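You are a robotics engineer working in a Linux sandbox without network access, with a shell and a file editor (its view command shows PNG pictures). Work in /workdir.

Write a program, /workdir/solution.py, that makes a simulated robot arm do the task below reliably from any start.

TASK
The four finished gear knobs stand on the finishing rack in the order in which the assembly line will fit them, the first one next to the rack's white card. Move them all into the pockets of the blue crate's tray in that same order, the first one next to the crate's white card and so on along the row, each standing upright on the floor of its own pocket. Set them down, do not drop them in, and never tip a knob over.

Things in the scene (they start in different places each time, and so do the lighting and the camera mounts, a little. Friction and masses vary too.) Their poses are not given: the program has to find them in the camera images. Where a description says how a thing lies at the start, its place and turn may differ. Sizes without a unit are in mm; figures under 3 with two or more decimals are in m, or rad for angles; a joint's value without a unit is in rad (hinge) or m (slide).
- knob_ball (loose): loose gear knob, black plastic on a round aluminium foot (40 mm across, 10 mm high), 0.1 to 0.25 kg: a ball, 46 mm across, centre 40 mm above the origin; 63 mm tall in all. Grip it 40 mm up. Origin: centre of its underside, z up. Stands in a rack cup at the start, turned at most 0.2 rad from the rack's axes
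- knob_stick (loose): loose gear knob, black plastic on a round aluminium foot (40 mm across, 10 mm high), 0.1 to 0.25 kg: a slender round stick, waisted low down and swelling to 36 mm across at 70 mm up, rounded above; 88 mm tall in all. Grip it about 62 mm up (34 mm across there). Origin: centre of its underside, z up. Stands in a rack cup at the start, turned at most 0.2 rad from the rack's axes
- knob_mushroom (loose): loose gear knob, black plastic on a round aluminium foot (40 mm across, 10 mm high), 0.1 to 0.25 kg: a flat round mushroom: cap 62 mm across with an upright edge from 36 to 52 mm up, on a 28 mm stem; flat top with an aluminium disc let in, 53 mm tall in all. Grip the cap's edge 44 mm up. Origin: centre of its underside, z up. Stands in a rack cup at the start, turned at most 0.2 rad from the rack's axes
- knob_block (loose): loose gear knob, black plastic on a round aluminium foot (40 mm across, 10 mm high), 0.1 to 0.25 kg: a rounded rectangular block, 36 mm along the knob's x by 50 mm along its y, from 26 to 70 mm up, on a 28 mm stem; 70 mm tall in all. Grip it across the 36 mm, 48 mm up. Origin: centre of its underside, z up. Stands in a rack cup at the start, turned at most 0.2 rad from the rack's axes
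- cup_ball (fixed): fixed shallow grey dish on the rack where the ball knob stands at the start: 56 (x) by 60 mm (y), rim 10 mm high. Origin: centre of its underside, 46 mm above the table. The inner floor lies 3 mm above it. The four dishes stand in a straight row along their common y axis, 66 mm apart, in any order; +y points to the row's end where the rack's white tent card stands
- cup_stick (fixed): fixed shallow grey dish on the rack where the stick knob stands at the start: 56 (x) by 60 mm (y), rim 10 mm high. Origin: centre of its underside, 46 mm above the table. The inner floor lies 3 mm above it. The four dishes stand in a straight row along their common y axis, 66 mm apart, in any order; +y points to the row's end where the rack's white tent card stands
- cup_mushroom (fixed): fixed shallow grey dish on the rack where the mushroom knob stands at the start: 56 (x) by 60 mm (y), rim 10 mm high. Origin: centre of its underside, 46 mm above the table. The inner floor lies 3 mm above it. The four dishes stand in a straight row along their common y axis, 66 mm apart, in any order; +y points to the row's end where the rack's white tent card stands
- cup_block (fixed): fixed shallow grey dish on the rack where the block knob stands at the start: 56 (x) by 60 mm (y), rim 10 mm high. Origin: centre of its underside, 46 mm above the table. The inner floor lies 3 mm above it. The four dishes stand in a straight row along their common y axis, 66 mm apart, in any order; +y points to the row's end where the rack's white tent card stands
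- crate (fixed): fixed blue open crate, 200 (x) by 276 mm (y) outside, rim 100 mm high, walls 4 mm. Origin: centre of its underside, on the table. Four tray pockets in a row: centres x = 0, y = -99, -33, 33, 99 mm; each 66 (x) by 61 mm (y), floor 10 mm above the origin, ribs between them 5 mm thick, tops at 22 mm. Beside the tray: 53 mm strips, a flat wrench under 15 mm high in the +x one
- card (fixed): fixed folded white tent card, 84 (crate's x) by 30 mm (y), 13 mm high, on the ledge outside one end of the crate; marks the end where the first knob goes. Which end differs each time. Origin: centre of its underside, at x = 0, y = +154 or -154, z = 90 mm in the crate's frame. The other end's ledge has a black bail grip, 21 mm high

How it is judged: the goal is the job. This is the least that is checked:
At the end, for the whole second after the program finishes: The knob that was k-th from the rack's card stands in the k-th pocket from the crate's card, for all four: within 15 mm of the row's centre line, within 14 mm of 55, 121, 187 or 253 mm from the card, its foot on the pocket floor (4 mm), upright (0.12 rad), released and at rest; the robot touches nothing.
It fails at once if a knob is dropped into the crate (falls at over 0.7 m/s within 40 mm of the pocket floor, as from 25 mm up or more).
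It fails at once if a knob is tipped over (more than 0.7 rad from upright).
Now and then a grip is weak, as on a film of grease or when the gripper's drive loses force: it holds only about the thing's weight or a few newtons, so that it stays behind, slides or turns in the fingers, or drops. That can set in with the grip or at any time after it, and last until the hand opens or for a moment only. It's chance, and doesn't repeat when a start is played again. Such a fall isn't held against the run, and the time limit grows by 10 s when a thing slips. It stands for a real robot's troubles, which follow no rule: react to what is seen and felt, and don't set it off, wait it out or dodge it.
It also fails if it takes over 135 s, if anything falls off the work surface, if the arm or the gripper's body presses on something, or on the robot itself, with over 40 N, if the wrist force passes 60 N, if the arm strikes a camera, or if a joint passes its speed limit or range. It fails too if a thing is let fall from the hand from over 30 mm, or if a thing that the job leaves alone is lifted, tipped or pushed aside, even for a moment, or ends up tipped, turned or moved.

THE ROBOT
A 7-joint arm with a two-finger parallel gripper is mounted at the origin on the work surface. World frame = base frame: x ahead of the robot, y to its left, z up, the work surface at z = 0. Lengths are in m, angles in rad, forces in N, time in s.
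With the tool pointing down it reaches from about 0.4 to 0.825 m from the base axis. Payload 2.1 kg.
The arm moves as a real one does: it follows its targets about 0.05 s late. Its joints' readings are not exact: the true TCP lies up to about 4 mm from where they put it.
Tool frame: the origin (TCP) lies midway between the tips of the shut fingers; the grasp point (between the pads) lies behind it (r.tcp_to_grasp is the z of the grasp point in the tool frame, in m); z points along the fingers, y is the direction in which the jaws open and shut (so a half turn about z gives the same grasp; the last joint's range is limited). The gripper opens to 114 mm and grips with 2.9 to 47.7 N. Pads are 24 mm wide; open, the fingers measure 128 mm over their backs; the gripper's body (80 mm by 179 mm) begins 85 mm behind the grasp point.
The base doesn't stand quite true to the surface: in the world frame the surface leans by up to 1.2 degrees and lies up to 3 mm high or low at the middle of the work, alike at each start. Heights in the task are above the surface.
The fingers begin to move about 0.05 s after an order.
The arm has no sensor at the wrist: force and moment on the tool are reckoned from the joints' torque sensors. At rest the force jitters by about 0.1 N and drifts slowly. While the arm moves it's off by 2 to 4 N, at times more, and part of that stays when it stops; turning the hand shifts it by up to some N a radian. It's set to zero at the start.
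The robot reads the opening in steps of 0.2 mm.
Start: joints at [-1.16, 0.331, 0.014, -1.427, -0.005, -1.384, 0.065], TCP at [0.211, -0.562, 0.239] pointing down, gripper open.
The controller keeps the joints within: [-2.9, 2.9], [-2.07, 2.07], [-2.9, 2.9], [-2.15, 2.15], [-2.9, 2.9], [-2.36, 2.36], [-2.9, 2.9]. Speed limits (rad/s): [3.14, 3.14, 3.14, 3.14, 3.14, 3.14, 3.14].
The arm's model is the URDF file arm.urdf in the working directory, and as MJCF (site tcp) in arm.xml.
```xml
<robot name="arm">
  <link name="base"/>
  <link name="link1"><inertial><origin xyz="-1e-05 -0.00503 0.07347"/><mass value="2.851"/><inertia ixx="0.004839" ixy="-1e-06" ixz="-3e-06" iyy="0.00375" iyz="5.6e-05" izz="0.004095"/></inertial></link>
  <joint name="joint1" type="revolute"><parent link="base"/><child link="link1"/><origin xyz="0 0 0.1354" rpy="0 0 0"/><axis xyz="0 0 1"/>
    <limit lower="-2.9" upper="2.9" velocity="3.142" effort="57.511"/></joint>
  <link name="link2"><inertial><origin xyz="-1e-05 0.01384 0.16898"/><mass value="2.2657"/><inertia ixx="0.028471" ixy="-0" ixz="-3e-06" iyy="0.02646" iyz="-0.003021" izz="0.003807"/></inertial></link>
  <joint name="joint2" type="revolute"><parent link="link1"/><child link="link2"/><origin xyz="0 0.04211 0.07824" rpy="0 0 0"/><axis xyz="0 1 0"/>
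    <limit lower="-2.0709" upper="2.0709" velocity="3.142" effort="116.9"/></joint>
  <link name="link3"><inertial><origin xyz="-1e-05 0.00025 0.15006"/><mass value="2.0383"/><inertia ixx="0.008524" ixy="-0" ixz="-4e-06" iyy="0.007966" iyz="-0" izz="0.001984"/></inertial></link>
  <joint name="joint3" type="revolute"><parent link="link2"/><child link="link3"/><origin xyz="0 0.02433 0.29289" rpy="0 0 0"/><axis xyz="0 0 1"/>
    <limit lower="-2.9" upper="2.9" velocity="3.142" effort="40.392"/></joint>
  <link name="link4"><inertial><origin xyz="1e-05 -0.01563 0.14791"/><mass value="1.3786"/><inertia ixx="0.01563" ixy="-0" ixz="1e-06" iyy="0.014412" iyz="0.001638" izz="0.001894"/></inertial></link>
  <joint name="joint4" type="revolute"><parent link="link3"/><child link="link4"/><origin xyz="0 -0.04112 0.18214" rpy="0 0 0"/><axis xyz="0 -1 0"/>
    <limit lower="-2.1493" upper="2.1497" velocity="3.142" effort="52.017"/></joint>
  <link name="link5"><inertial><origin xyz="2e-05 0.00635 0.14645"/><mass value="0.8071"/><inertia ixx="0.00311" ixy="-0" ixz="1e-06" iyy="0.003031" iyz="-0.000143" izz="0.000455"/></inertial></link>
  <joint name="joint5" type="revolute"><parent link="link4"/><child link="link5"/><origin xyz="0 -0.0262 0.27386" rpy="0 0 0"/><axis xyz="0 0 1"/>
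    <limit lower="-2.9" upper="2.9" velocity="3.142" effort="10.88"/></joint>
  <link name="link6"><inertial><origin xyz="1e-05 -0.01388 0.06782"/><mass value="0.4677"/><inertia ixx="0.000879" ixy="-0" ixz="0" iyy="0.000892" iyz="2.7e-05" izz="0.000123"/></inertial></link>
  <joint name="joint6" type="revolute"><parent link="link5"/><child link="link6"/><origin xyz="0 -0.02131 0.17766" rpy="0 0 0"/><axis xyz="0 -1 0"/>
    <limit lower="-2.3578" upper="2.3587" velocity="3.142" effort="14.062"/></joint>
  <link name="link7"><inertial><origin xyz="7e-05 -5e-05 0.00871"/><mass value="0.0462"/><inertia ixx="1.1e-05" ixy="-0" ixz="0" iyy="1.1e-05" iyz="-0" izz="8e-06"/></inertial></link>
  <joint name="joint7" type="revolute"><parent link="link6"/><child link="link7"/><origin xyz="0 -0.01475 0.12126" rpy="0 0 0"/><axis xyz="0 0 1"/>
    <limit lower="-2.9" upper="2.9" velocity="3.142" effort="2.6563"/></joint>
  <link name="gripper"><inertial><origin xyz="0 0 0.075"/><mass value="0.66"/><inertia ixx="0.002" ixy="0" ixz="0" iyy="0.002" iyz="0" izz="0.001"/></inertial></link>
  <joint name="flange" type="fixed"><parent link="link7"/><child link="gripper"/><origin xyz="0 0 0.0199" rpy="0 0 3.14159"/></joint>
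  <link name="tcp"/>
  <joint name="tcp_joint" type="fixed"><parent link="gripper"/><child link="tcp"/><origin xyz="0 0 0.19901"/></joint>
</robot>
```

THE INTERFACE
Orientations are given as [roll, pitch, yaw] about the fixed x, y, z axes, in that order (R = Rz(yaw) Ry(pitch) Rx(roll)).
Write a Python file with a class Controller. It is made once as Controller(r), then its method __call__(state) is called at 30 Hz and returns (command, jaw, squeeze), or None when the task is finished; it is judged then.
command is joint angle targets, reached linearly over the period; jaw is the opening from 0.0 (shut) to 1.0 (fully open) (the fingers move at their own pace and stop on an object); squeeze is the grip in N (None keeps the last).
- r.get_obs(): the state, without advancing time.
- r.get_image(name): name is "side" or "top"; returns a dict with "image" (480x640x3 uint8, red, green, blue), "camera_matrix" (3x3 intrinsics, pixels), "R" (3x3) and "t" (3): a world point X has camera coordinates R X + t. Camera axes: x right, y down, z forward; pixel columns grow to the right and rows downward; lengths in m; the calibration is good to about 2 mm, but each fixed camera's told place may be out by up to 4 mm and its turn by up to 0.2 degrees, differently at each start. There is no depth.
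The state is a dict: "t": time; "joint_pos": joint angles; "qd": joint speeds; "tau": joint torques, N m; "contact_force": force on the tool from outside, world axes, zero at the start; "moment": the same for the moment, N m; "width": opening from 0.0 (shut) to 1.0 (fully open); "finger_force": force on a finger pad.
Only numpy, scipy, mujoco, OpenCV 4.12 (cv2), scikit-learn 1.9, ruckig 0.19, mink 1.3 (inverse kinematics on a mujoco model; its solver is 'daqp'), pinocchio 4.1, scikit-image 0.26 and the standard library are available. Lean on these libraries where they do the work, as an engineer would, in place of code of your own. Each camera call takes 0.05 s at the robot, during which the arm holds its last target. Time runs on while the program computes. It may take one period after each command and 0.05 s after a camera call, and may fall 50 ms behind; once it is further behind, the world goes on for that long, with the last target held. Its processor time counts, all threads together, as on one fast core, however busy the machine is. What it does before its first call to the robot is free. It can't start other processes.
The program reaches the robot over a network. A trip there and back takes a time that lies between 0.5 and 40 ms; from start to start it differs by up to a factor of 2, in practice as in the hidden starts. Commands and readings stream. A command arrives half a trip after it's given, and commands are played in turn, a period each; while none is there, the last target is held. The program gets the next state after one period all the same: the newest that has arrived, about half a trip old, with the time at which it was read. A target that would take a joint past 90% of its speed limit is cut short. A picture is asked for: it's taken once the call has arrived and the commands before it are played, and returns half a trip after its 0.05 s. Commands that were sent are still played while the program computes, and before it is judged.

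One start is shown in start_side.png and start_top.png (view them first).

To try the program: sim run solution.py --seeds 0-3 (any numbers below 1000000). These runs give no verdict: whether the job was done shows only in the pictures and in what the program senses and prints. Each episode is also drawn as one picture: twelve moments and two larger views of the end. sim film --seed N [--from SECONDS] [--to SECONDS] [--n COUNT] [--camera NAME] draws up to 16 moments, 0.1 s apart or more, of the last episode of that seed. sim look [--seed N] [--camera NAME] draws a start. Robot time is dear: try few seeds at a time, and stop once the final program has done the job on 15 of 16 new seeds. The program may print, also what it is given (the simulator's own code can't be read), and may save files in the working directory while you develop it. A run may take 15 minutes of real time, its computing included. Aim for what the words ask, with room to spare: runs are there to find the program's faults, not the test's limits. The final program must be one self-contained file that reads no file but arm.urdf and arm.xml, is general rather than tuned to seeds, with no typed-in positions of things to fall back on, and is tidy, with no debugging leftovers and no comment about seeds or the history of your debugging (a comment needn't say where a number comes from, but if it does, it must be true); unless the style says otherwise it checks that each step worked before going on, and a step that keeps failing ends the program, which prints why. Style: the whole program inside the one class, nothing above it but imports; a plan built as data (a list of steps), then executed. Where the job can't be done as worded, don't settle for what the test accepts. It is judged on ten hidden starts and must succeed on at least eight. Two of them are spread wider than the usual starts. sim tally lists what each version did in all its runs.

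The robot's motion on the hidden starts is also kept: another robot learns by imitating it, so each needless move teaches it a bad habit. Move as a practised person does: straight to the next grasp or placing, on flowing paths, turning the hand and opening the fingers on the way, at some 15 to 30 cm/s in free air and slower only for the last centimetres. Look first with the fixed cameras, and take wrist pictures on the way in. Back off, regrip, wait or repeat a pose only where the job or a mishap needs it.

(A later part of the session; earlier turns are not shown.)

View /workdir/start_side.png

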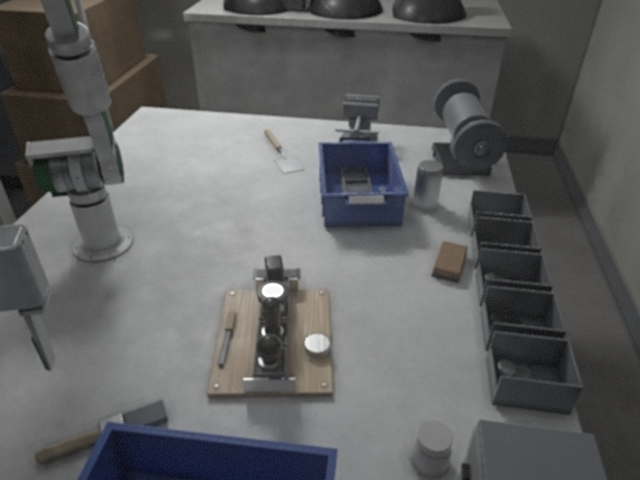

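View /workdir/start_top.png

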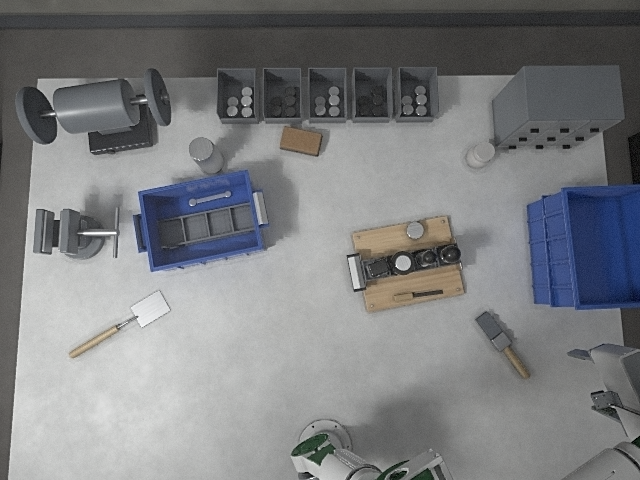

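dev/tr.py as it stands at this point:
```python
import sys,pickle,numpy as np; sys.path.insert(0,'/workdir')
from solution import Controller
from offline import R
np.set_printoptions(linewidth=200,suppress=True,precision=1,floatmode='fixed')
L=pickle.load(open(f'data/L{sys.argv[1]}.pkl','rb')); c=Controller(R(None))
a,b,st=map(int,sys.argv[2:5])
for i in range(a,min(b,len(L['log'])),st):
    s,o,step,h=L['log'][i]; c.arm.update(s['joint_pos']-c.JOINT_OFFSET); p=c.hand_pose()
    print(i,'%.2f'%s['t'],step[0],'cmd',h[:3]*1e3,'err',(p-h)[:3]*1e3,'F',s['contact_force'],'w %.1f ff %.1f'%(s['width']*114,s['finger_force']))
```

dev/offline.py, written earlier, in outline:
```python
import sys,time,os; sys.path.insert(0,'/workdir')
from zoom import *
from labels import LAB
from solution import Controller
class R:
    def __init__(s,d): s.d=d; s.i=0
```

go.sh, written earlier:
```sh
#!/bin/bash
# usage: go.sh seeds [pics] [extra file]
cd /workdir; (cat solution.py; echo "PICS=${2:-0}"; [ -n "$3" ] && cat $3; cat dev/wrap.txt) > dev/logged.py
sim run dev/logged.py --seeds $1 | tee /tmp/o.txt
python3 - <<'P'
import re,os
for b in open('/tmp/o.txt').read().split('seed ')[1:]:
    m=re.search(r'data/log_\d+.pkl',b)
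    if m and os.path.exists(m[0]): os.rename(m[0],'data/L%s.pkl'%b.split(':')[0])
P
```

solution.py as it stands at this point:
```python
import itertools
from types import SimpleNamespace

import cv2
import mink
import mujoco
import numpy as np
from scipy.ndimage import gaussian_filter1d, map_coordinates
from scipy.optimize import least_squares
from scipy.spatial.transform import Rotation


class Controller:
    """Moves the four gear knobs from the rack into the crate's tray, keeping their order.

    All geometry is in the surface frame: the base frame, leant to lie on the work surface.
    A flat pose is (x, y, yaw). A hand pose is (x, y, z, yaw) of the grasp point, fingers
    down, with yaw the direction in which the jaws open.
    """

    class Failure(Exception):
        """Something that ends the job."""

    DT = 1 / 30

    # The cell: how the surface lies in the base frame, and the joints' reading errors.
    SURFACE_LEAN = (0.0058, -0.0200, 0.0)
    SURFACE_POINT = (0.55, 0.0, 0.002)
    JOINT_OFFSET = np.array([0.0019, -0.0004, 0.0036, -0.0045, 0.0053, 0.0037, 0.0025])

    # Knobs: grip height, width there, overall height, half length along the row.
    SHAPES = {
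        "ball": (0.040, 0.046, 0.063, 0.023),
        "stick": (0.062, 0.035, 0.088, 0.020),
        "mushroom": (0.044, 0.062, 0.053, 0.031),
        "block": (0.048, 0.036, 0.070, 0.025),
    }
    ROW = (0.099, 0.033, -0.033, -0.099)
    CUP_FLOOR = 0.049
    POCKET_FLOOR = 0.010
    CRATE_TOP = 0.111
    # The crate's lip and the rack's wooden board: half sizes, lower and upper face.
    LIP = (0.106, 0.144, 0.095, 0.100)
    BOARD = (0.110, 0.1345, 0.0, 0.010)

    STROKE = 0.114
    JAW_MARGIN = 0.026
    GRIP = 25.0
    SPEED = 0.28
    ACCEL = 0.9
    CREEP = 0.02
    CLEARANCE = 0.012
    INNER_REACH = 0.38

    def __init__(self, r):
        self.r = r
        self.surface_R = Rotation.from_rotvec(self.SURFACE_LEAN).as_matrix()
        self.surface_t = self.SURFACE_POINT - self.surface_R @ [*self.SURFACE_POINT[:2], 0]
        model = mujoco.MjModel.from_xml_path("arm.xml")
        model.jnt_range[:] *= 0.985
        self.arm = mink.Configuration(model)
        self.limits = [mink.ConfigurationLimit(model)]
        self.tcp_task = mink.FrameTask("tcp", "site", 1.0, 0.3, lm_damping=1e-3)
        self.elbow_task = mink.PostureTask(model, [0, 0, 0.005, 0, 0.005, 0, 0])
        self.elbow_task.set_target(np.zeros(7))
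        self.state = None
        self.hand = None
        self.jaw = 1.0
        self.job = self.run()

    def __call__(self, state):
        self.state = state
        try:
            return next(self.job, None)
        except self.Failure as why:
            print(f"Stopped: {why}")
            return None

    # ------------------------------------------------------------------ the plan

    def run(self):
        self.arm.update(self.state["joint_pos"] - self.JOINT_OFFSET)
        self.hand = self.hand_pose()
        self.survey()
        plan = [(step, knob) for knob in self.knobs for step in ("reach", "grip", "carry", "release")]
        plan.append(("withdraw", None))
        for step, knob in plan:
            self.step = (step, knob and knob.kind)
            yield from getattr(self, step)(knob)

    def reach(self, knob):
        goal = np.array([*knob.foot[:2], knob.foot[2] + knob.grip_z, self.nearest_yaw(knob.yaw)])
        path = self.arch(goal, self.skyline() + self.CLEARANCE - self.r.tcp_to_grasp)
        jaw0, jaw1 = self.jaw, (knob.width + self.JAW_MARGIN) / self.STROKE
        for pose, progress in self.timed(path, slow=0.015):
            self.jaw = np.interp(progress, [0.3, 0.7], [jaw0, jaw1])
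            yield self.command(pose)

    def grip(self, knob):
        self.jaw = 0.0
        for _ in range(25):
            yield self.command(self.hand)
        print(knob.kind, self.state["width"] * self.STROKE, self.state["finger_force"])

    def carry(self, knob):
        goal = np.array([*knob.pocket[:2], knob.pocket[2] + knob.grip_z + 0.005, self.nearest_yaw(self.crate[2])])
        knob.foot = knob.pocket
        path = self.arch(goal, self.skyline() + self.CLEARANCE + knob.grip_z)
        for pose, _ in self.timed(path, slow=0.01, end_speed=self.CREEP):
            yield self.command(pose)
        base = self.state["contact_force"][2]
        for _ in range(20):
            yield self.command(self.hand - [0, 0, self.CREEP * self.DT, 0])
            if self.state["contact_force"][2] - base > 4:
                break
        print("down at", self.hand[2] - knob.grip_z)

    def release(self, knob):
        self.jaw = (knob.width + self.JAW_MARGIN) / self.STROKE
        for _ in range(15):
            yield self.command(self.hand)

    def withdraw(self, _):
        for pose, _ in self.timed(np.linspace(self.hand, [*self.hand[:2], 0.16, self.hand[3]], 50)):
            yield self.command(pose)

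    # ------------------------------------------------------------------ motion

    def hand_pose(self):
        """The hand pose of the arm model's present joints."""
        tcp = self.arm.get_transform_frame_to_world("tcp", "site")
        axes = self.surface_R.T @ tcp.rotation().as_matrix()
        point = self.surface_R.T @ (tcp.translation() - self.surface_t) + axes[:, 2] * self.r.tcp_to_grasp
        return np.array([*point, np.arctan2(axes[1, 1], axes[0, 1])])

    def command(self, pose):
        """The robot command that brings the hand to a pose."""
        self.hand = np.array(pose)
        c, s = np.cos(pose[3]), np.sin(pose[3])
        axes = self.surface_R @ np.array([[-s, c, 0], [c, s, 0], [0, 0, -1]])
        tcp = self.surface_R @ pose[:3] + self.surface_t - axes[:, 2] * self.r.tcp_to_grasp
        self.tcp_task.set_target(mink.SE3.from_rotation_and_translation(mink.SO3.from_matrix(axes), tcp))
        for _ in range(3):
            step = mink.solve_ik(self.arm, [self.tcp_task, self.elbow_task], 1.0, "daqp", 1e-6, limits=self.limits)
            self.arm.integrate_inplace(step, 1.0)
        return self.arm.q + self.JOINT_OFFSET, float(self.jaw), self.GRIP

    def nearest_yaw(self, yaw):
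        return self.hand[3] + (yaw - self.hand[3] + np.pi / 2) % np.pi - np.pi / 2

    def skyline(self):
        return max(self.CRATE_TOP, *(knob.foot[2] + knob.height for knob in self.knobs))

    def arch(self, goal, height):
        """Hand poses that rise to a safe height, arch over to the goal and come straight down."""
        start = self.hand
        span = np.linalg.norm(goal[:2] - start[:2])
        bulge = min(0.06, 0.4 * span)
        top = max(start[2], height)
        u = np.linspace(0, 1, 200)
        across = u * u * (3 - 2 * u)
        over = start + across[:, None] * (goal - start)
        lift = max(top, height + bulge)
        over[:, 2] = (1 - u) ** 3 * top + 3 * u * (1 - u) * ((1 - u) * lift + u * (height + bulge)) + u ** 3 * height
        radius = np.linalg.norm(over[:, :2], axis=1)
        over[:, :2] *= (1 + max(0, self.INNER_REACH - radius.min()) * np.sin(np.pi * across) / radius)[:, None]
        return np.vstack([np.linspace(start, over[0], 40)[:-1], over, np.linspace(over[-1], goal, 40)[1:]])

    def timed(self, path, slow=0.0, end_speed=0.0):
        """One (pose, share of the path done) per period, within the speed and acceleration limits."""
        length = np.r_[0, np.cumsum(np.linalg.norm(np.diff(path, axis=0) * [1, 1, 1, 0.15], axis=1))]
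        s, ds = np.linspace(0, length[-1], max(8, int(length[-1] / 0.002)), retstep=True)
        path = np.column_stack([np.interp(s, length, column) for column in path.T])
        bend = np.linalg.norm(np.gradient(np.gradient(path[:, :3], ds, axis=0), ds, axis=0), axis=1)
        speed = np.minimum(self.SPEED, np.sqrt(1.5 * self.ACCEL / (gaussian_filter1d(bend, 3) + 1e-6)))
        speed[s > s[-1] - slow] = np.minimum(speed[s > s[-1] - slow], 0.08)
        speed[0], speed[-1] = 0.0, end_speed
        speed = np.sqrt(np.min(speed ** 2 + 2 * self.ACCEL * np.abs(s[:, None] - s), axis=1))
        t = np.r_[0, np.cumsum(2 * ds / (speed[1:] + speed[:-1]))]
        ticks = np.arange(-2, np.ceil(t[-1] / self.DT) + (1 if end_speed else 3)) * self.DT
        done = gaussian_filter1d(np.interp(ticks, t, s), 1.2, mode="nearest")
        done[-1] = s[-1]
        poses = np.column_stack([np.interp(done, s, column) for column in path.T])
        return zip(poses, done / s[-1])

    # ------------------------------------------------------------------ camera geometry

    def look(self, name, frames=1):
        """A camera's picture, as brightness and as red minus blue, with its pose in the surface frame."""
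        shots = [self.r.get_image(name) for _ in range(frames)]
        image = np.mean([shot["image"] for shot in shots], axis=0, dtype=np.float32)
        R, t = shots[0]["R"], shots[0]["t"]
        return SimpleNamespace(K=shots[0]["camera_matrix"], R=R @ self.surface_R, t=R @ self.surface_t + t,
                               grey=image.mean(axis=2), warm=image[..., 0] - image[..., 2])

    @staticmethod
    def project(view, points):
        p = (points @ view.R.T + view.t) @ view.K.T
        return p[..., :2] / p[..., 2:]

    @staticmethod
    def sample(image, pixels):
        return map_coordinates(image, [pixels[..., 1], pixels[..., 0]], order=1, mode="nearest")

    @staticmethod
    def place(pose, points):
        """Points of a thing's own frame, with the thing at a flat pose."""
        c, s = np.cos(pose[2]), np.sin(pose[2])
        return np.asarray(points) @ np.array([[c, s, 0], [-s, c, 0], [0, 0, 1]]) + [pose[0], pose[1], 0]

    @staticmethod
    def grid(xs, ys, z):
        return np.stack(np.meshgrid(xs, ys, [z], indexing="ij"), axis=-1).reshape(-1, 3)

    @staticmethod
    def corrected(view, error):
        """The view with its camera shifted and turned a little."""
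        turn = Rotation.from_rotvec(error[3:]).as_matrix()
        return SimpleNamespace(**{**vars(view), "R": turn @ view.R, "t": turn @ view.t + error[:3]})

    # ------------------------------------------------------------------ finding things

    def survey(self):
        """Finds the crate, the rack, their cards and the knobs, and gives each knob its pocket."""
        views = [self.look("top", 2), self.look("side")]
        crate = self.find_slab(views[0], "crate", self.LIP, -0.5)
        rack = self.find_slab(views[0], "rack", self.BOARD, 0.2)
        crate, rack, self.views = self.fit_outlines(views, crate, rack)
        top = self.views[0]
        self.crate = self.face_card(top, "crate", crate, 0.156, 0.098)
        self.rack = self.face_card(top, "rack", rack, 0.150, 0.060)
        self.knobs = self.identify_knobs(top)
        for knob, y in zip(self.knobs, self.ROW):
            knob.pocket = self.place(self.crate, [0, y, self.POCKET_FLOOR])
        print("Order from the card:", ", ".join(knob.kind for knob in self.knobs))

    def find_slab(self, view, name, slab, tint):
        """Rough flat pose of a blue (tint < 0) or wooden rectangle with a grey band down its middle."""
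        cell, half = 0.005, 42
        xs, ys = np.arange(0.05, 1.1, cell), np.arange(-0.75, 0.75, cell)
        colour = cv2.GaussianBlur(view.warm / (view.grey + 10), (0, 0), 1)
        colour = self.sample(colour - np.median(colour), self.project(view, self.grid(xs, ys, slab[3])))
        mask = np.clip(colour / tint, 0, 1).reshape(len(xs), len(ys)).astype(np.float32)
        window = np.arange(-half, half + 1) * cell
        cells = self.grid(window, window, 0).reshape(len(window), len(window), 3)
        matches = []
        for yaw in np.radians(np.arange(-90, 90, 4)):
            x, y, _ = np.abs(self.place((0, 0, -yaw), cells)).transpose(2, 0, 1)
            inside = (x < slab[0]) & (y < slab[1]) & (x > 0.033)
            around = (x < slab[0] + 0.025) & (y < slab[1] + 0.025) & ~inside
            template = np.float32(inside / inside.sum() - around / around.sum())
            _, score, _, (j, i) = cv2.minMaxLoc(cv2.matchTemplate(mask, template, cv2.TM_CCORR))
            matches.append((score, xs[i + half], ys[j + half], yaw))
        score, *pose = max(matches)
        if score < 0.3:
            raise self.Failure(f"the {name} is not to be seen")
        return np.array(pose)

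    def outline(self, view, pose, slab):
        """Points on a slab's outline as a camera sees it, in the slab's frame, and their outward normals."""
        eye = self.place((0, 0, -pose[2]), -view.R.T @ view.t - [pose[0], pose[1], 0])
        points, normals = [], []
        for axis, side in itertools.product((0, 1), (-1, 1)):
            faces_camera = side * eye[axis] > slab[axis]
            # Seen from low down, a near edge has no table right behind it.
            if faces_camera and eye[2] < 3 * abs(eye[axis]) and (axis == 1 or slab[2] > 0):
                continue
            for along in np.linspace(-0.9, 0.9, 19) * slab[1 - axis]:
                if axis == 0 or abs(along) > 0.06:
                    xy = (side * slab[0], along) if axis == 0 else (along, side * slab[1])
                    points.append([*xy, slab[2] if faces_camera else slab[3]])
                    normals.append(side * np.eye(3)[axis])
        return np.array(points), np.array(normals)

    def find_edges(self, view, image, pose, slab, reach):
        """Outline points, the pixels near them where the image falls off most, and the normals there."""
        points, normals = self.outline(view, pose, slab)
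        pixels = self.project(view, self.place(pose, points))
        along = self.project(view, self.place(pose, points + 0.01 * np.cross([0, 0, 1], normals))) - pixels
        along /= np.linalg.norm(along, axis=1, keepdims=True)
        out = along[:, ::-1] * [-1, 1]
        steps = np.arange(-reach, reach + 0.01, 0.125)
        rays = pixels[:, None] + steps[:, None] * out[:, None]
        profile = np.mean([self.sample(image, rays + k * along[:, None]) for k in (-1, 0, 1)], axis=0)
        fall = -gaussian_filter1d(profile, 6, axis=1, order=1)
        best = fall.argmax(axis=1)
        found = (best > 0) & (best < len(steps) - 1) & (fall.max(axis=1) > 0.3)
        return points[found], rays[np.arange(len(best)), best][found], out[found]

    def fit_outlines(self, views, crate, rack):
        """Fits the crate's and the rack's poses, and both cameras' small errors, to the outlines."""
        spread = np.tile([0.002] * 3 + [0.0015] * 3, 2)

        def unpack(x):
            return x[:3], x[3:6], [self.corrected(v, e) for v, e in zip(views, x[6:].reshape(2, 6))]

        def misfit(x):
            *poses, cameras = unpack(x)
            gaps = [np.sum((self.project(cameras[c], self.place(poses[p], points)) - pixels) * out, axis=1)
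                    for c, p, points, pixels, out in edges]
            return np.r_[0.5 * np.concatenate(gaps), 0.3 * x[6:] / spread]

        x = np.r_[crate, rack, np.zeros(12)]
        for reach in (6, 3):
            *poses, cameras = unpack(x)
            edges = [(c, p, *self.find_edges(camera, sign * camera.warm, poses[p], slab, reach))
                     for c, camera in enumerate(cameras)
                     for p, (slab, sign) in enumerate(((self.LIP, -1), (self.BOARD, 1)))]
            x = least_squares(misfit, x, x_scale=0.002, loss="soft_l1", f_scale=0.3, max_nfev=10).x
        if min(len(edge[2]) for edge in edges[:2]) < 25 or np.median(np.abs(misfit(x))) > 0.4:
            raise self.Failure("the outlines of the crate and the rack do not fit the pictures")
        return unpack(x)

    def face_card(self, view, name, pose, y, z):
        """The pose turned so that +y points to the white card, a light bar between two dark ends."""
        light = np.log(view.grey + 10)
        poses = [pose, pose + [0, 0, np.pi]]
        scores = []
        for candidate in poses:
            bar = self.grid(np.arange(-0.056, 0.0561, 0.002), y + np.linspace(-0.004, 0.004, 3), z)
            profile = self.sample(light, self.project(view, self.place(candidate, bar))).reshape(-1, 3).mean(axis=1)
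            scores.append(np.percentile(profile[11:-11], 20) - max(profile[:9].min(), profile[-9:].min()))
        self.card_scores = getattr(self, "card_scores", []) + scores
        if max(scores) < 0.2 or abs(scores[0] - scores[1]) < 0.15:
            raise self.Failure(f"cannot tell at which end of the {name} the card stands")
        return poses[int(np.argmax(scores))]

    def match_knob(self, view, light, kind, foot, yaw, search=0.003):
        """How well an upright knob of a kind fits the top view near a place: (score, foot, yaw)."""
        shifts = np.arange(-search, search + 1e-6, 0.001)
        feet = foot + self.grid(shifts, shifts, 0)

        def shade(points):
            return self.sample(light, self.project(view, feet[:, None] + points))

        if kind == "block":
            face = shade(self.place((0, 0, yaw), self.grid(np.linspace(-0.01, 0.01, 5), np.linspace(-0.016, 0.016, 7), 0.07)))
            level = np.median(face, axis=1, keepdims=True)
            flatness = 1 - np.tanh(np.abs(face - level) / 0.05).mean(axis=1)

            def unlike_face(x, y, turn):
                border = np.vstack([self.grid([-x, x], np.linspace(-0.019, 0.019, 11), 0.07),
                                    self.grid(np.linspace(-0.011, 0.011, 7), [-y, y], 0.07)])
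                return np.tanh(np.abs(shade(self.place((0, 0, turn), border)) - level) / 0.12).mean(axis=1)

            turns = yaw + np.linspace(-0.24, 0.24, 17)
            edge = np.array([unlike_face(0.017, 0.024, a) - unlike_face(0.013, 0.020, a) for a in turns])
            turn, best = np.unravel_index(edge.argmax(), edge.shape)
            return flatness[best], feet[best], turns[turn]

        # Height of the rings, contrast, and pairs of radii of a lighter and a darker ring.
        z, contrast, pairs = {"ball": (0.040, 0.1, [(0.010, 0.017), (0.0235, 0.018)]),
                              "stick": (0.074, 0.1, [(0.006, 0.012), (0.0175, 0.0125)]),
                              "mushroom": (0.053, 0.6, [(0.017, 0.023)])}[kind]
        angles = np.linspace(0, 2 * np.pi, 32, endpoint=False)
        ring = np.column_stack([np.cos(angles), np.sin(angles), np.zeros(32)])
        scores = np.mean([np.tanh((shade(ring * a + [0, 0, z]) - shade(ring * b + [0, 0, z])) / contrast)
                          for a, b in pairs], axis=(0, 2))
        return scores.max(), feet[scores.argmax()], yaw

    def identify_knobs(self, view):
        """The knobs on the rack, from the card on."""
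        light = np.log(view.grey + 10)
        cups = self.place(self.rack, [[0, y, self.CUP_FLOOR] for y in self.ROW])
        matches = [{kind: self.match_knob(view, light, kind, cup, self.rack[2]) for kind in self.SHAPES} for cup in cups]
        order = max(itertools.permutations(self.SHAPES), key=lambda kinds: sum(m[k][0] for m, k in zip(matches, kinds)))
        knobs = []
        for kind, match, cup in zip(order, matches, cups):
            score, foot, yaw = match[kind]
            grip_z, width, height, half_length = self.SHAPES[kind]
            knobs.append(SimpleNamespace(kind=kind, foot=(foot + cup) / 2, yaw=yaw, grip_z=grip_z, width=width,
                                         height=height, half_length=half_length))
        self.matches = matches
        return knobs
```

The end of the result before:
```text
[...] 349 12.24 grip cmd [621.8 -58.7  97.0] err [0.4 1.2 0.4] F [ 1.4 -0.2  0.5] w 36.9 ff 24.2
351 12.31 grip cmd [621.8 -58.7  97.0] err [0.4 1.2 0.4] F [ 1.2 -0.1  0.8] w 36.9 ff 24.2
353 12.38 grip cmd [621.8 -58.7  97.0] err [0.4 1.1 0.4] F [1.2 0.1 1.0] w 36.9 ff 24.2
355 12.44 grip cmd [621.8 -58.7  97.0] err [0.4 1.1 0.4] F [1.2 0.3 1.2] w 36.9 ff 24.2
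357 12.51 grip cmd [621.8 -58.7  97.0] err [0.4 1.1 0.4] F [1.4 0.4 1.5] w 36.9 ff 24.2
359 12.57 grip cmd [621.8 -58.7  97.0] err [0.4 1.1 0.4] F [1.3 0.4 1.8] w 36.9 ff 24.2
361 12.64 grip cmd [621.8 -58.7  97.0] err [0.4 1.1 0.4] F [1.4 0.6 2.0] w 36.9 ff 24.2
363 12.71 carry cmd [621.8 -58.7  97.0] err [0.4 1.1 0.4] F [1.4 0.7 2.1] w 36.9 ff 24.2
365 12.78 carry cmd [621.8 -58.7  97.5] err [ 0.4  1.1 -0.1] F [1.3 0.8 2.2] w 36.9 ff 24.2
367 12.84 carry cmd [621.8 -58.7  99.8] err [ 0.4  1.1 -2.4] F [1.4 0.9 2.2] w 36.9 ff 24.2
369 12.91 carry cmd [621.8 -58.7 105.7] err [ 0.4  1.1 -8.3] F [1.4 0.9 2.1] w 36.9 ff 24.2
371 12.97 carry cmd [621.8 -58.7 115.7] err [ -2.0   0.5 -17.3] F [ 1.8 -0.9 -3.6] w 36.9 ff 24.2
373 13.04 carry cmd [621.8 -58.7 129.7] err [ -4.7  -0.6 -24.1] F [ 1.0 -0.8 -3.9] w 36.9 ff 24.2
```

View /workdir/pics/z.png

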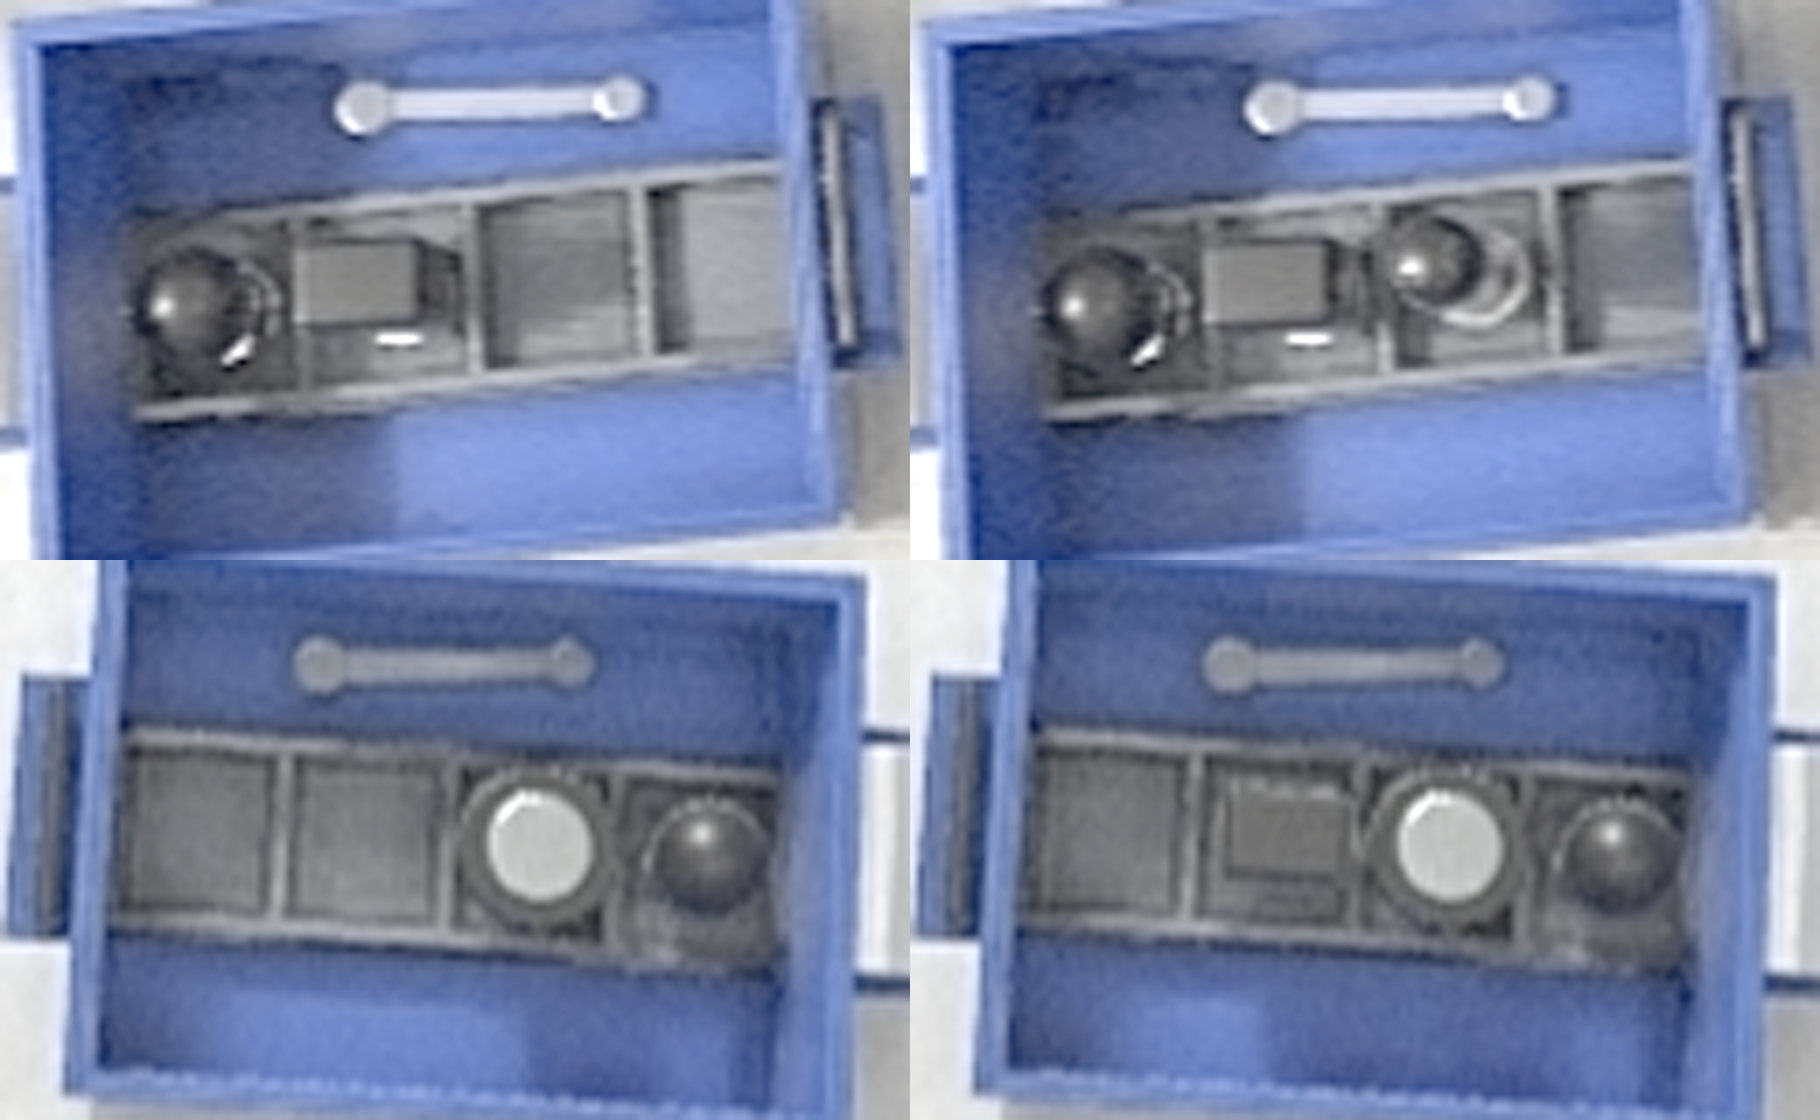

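```bash
cd /workdir; python3 dev/tr.py 0 856 896 1
```

```text
856 29.61 carry cmd [512.0  80.5 208.1] err [  6.9 -23.8   1.9] F [ 1.4 -0.3 -2.9] w 61.9 ff 25.0
857 29.64 carry cmd [509.2  89.3 207.2] err [  7.0 -23.7   2.2] F [ 1.0 -0.7 -2.6] w 61.9 ff 25.0
858 29.68 carry cmd [506.5  98.1 206.1] err [  7.0 -23.7   2.5] F [ 0.7 -0.2 -2.0] w 61.9 ff 25.0
859 29.71 carry cmd [503.8 106.8 204.8] err [  7.0 -23.7   2.9] F [ 0.6 -0.4 -2.1] w 61.9 ff 25.0
860 29.74 carry cmd [501.0 115.6 203.4] err [  7.0 -23.6   3.3] F [ 1.1  0.1 -1.6] w 61.9 ff 25.0
861 29.77 carry cmd [498.3 124.3 201.8] err [  7.0 -23.6   3.8] F [-0.6  0.2 -2.4] w 61.9 ff 25.0
862 29.81 carry cmd [495.6 133.0 200.0] err [  7.0 -23.5   4.3] F [ 0.3  0.1 -2.4] w 61.9 ff 25.0
863 29.84 carry cmd [492.9 141.6 197.9] err [  7.0 -23.3   4.9] F [ 0.5 -1.4 -1.5] w 61.9 ff 25.0
864 29.88 carry cmd [490.3 150.2 195.5] err [  7.0 -23.2   5.7] F [-0.4  1.1 -2.2] w 61.9 ff 25.0
865 29.91 carry cmd [487.7 158.5 192.7] err [  7.0 -22.8   6.8] F [ 0.2 -0.4 -2.3] w 61.9 ff 25.0
866 29.94 carry cmd [485.2 166.4 189.5] err [  6.8 -22.0   8.4] F [ 0.5 -0.9 -1.9] w 61.9 ff 25.0
867 29.98 carry cmd [483.0 173.5 185.9] err [  6.5 -20.5  10.1] F [ 1.0 -0.2 -1.6] w 61.9 ff 25.0
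868 30.01 carry cmd [481.2 179.5 181.9] err [  5.8 -18.2  11.5] F [ 1.0 -0.1 -1.8] w 61.9 ff 25.0
869 30.04 carry cmd [479.7 184.2 177.3] err [  5.0 -15.1  12.9] F [ 0.1 -0.8 -1.5] w 61.9 ff 25.0
870 30.07 carry cmd [478.7 187.3 172.0] err [  3.9 -11.4  14.6] F [-0.3  0.4 -0.9] w 61.9 ff 25.0
871 30.11 carry cmd [478.4 188.2 165.5] err [ 2.6 -6.6 16.9] F [-0.5  0.6 -1.3] w 61.9 ff 25.0
872 30.14 carry cmd [478.4 188.2 158.3] err [ 1.6 -2.3 19.3] F [0.9 1.3 0.2] w 61.9 ff 25.0
873 30.18 carry cmd [478.4 188.2 150.2] err [ 1.2  0.5 21.6] F [-0.2  1.7 -0.4] w 61.9 ff 25.0
874 30.21 carry cmd [478.4 188.2 141.4] err [ 1.5  1.1 23.7] F [-0.2  0.6 -1.0] w 61.9 ff 25.0
875 30.24 carry cmd [478.4 188.2 132.3] err [ 1.7  0.5 25.3] F [ 0.0 -0.3 -0.6] w 61.9 ff 25.0
876 30.27 carry cmd [478.4 188.2 123.0] err [ 1.6  0.0 26.2] F [ 0.4 -0.3 -1.6] w 61.9 ff 25.0
877 30.31 carry cmd [478.4 188.2 113.8] err [ 1.5 -0.4 26.4] F [ 1.0 -0.3 -1.7] w 61.9 ff 25.0
878 30.34 carry cmd [478.4 188.2 104.9] err [ 1.3 -0.8 26.0] F [ 0.6  0.5 -2.2] w 61.9 ff 25.0
879 30.38 carry cmd [478.4 188.2  96.5] err [ 1.1 -1.2 25.0] F [ 0.7  0.4 -2.4] w 61.9 ff 25.0
880 30.41 carry cmd [478.4 188.2  89.0] err [ 0.9 -1.6 23.2] F [ 0.5 -0.5 -1.7] w 61.9 ff 25.0
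881 30.44 carry cmd [478.4 188.2  82.5] err [ 0.8 -1.4 21.4] F [-0.6  2.3  3.9] w 61.9 ff 25.0
882 30.48 carry cmd [478.4 188.2  76.9] err [ 0.8 -0.6 20.0] F [-0.8  0.8 12.3] w 61.9 ff 25.0
883 30.51 carry cmd [478.4 188.2  72.4] err [ 1.4  1.2 17.3] F [-0.5  0.1 -1.9] w 61.9 ff 25.0
884 30.54 carry cmd [478.4 188.2  68.7] err [ 2.0  0.9 13.9] F [ 1.3  1.3 -3.1] w 61.9 ff 25.0
885 30.57 carry cmd [478.4 188.2  65.6] err [ 1.2 -0.5 11.5] F [-0.3  0.4 -2.1] w 61.9 ff 25.0
886 30.61 carry cmd [478.4 188.2  63.1] err [ 1.1 -0.7  9.6] F [ 0.1  2.2 -1.3] w 61.9 ff 25.0
887 30.64 carry cmd [478.4 188.2  61.2] err [ 1.9 -0.4  8.1] F [ 0.2  0.6 -2.3] w 61.9 ff 25.0
888 30.68 carry cmd [478.4 188.2  59.9] err [ 1.5 -0.2  6.4] F [ 0.2  0.3 -1.2] w 61.9 ff 25.0
889 30.71 carry cmd [478.4 188.2  59.0] err [ 0.9 -0.2  4.7] F [ 0.1  0.1 -0.9] w 61.9 ff 25.0
890 30.74 carry cmd [478.4 188.2  58.3] err [ 0.3 -0.3  3.4] F [-0.8  1.0 -1.8] w 61.9 ff 25.0
891 30.77 carry cmd [478.4 188.2  57.7] err [ 0.1 -0.5  2.8] F [-0.1  0.2 -1.4] w 61.9 ff 25.0
892 30.81 carry cmd [478.4 188.2  57.0] err [ 0.1 -0.4  2.6] F [ 0.2  0.3 -0.9] w 61.9 ff 25.0
893 30.84 carry cmd [478.4 188.2  56.3] err [ 0.3 -0.3  2.6] F [ 0.6  0.2 -0.7] w 61.9 ff 25.0
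894 30.88 carry cmd [478.4 188.2  55.7] err [ 0.5 -0.2  2.6] F [-0.4  0.0  1.8] w 61.9 ff 25.0
895 30.91 release cmd [478.4 188.2  55.7] err [0.4 0.0 2.3] F [-0.6  0.1  3.4] w 61.9 ff 25.0
```

```bash
cd /workdir; cat > dev/perr.py <<'E'
import sys,pickle,numpy as np,cv2; sys.path.insert(0,'/workdir')
from solution import Controller as C
from offline import R
np.set_printoptions(linewidth=200,suppress=True,precision=2)
c=C(R(None))
for seed in sys.argv[1:]:
  L=pickle.load(open(f'data/L{seed}.pkl','rb')); v=L['views'][0]
  tops=[(i,im) for i,n,im in L['shots'] if n=='top' and 0<i<len(L['log']) and L['log'][i][2][0]=='grip']
  im=tops[-1][1]['image']; l=np.log(im.mean(2)+10)
  print(seed,L['crate'],L['rack'])
  for k in L['knobs'][:3]:
    s,f,y=c.match_knob(v,l,k.kind,k.pocket,L['crate'][2],.008); print('  ',k.kind,round(s,2),(f-k.pocket)[:2]*1e3,round(y-L['crate'][2],2))
E
python3 dev/perr.py 0 1
```

```text
0 [0.47 0.29 0.09] [ 0.61 -0.09 -0.2 ]
   ball 0.88 [0. 1.] 0.0
   block 0.51 [-2. -2.] -0.06
   stick 0.67 [ 1. -1.] 0.0
1 [ 0.44 -0.11  3.06] [ 0.46  0.29 -0.  ]
   ball 0.9 [-2.  0.] 0.0
   mushroom 0.91 [0. 3.] 0.0
   block 0.61 [-1.  3.] -0.06
```

```bash
cd /workdir; python3 - <<'E'
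s=open('solution.py').read()
a=s.index("    def grip(self"); b=s.index("    def withdraw(")
s=s[:a]+'''    def grip(self, knob):
        self.jaw = 0.0
        for _ in range(30):
            yield self.command(self.hand)
            if self.state["finger_force"] > 0.6 * self.GRIP:
                break
        self.look("top")
        print(knob.kind, round(self.state["width"] * self.STROKE, 4), round(self.state["finger_force"], 1))

    def carry(self, knob):
        goal = np.array([*knob.pocket[:2], knob.pocket[2] + knob.grip_z + 0.003, self.nearest_yaw(self.crate[2])])
        knob.foot = knob.pocket
        path = self.arch(goal, self.skyline() + self.CLEARANCE + knob.grip_z)
        for pose, _ in self.timed(path, slow=0.015, end_speed=self.CREEP):
            yield self.command(pose)
            if self.state["width"] * self.STROKE < 0.02:
                raise self.Failure("lost")
        base = self.state["contact_force"][2]
        for _ in range(16):
            yield self.command(self.hand - [0, 0, self.CREEP * self.DT, 0])
            if self.state["contact_force"][2] - base > 3.5:
                break
        print("down at", round(self.hand[2] - knob.grip_z, 4), round(self.state["width"] * self.STROKE, 4))

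    def release(self, knob):
        self.jaw = (knob.width + self.JAW_MARGIN) / self.STROKE
        for _ in range(15):
            yield self.command(self.hand)
            if self.state["width"] * self.STROKE > knob.width + 0.004:
                break

'''+s[b:]
s=s.replace("across = u * u * (3 - 2 * u)","across = u ** 3 * (10 - 15 * u + 6 * u * u)")
s=s.replace("np.sqrt(1.5 * self.ACCEL /","np.sqrt(self.ACCEL /").replace("GRIP = 25.0","GRIP = 20.0")
s=s.replace('''        for knob, y in zip(self.knobs, self.ROW):
''','''        for knob, y in zip(self.knobs, self.spaced_row()):
''')
s=s.replace('''    def find_slab(''','''    def spaced_row(self):
        """Places along the tray, shifted from the pockets' centres to give a wide knob room on both sides."""
        halves = np.array([0, *(knob.half_length for knob in self.knobs), 0])

        def crowding(shifts):
            gaps = -np.diff([self.END_WALL, *(self.ROW + shifts), -self.END_WALL]) - halves[1:] - halves[:-1]
            return np.r_[np.maximum(0, 0.012 - gaps), 0.7 * shifts]

        return self.ROW + least_squares(crowding, np.zeros(4), x_scale=0.001, gtol=1e-12).x

    def find_slab(''')
s=s.replace("    CRATE_TOP = 0.111\n","    CRATE_TOP = 0.111\n    END_WALL = 0.134\n")
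s=s.replace('''knob.kind for knob in self.knobs))
''','''knob.kind for knob in self.knobs), (self.spaced_row() - self.ROW).round(4))
''',1)
open('solution.py','w').write(s)
E
cat > dev/anom.py <<'E'
import sys,pickle,numpy as np,itertools
for seed in sys.argv[1:]:
    L=pickle.load(open(f'/workdir/data/L{seed}.pkl','rb'))['log']; o=[]
    for k,g in itertools.groupby(enumerate(L),key=lambda x:x[1][2]):
        g=list(g)
        if k[0]=='carry':
            w=np.array([x[1][0]['width']*114 for x in g]); f=np.array([x[1][0]['finger_force'] for x in g]); F=np.array([x[1][0]['contact_force'] for x in g])
            o.append('%s@%d w%.1f-%.1f f%.0f-%.0f Fz%.0f'%(k[1][:4],g[0][0],w.min(),w.max(),f.min(),f.max(),F[15:-3,2].max() if len(F)>20 else 0))
    print(seed,' | '.join(o))
E
time dev/go.sh 2-9 | grep -v "picture\|data/log"; python3 dev/anom.py 2 3 4 5 6 7 8 9
```

```text
seed 2: ran (18.32 s, 0.12 s of it while the program computed)
  peaks (forces smoothed over 0.04 s; joint_speed as a share of its limit): {'wrist_N': 11.18, 'joint_speed': 0.24}
  printed:
    Order from the card: mushroom, block, ball, stick [-0.004  -0.0041  0.      0.    ]
    mushroom 0.0619 20.2
    down at 0.0083 0.0619
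    block 0.0377 19.0
    down at 0.0123 0.036
    ball 0.0453 20.7
    Stopped: lost
seed 3: ran (30.01 s, 0.11 s of it while the program computed)
  peaks (forces smoothed over 0.04 s; joint_speed as a share of its limit): {'wrist_N': 6.97, 'joint_speed': 0.24}
  printed:
    Order from the card: block, mushroom, stick, ball [-0.0007 -0.0018  0.      0.    ]
    block 0.0362 19.9
    down at 0.0083 0.0362
    mushroom 0.0619 20.1
    down at 0.0117 0.0619
    stick 0.0347 20.2
    down at 0.0083 0.0345
    ball 0.0453 20.8
    down at 0.0077 0.0453
seed 4: ran (28.42 s, 0.15 s of it while the program computed)
  peaks (forces smoothed over 0.04 s; joint_speed as a share of its limit): {'wrist_N': 7.9, 'joint_speed': 0.27}
  printed:
    Order from the card: stick, mushroom, ball, block [0.     0.     0.     0.0013]
    stick 0.0345 20.4
    down at 0.0083 0.0345
    mushroom 0.0619 20.2
    down at 0.0077 0.0619
    ball 0.0453 20.6
    down at 0.0083 0.0453
    block 0.036 20.0
    down at 0.0077 0.036
seed 5: ran (28.05 s, 0.09 s of it while the program computed)
  peaks (forces smoothed over 0.04 s; joint_speed as a share of its limit): {'wrist_N': 31.18, 'joint_speed': 0.28}
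  printed:
    Order from the card: mushroom, ball, stick, block [-0.0044 -0.003   0.      0.0013]
    mushroom 0.0619 20.1
    down at 0.0117 0.0616
    ball 0.0453 20.6
    down at 0.0083 0.0453
    stick 0.0347 20.4
    down at 0.0083 0.0345
    block 0.0364 19.7
    down at 0.0083 0.0364
seed 6: ran (30.19 s, 0.06 s of it while the program computed)
  peaks (forces smoothed over 0.04 s; joint_speed as a share of its limit): {'wrist_N': 5.87, 'joint_speed': 0.26}
  printed:
    Order from the card: block, ball, mushroom, stick [-0.0013  0.      0.      0.    ]
    block 0.036 20.0
    down at 0.0083 0.036
    ball 0.0453 20.6
    down at 0.009 0.0453
    mushroom 0.0619 20.2
    down at 0.009 0.0619
    stick 0.0347 20.4
    down at 0.0083 0.0345
seed 7: ran (29.52 s, 0.12 s of it while the program computed)
  peaks (forces smoothed over 0.04 s; joint_speed as a share of its limit): {'wrist_N': 5.56, 'joint_speed': 0.28}
  printed:
    Order from the card: mushroom, ball, stick, block [-0.0044 -0.003   0.      0.0013]
    mushroom 0.0619 20.2
    down at 0.009 0.0619
    ball 0.0453 20.6
    down at 0.0083 0.0453
    stick 0.0347 20.1
    down at 0.009 0.0345
    block 0.036 20.0
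    down at 0.009 0.036
seed 8: ran (31.27 s, 0.08 s of it while the program computed)
  peaks (forces smoothed over 0.04 s; joint_speed as a share of its limit): {'wrist_N': 6.65, 'joint_speed': 0.21}
  printed:
    Order from the card: stick, block, mushroom, ball [ 0.      0.001  -0.0005 -0.0002]
    stick 0.0345 20.3
    down at 0.0077 0.0345
    block 0.0367 19.6
    down at 0.0083 0.0367
    mushroom 0.0619 20.1
    down at 0.0083 0.0619
    ball 0.0453 20.8
    down at 0.0077 0.0453
seed 9: ran (23.27 s, 0.23 s of it while the program computed)
  peaks (forces smoothed over 0.04 s; joint_speed as a share of its limit): {'wrist_N': 4.02, 'joint_speed': 0.27}
  printed:
    Order from the card: block, stick, ball, mushroom [-0.0013  0.      0.003   0.0044]
    block 0.0362 19.9
    down at 0.0083 0.0362
    stick 0.0347 20.1
    down at 0.0083 0.0345
    ball 0.0453 20.7
    Stopped: lost
8 run
2 mush@107 w61.9-61.9 f20-20 Fz-0 | bloc@285 w36.0-37.7 f18-20 Fz0 | ball@479 w19.9-45.5 f0-21 Fz0
3 bloc@140 w36.2-36.2 f20-20 Fz-1 | mush@371 w61.9-62.1 f11-20 Fz-1 | stic@569 w34.5-34.7 f20-20 Fz-1 | ball@736 w45.3-45.3 f20-21 Fz-1
4 stic@91 w34.5-34.5 f20-20 Fz0 | mush@248 w61.9-61.9 f20-20 Fz0 | ball@435 w45.3-45.3 f20-21 Fz-0 | bloc@648 w36.0-36.0 f20-20 Fz-0
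5 mush@137 w61.6-61.9 f20-20 Fz23 | ball@315 w45.3-45.3 f20-21 Fz0 | stic@495 w34.5-34.7 f20-20 Fz1 | bloc@666 w36.4-36.4 f20-20 Fz-0
6 bloc@131 w36.0-36.0 f20-20 Fz0 | ball@366 w45.3-45.3 f20-21 Fz-0 | mush@572 w61.9-61.9 f20-20 Fz1 | stic@748 w34.5-34.7 f20-20 Fz1
7 mush@137 w61.9-61.9 f20-20 Fz1 | ball@330 w45.3-45.3 f20-21 Fz-0 | stic@522 w34.5-34.7 f20-20 Fz0 | bloc@704 w36.0-36.0 f20-20 Fz0
8 stic@97 w34.5-34.5 f20-20 Fz-0 | bloc@314 w36.7-36.7 f20-20 Fz-0 | mush@530 w61.9-61.9 f20-20 Fz-0 | ball@746 w45.3-45.3 f20-21 Fz-0
9 bloc@141 w36.2-36.2 f20-20 Fz-1 | stic@402 w34.5-34.7 f20-20 Fz-1 | ball@625 w18.4-45.5 f0-21 Fz0

real	2m32.968s
user	0m0.095s
sys	0m0.019s
```

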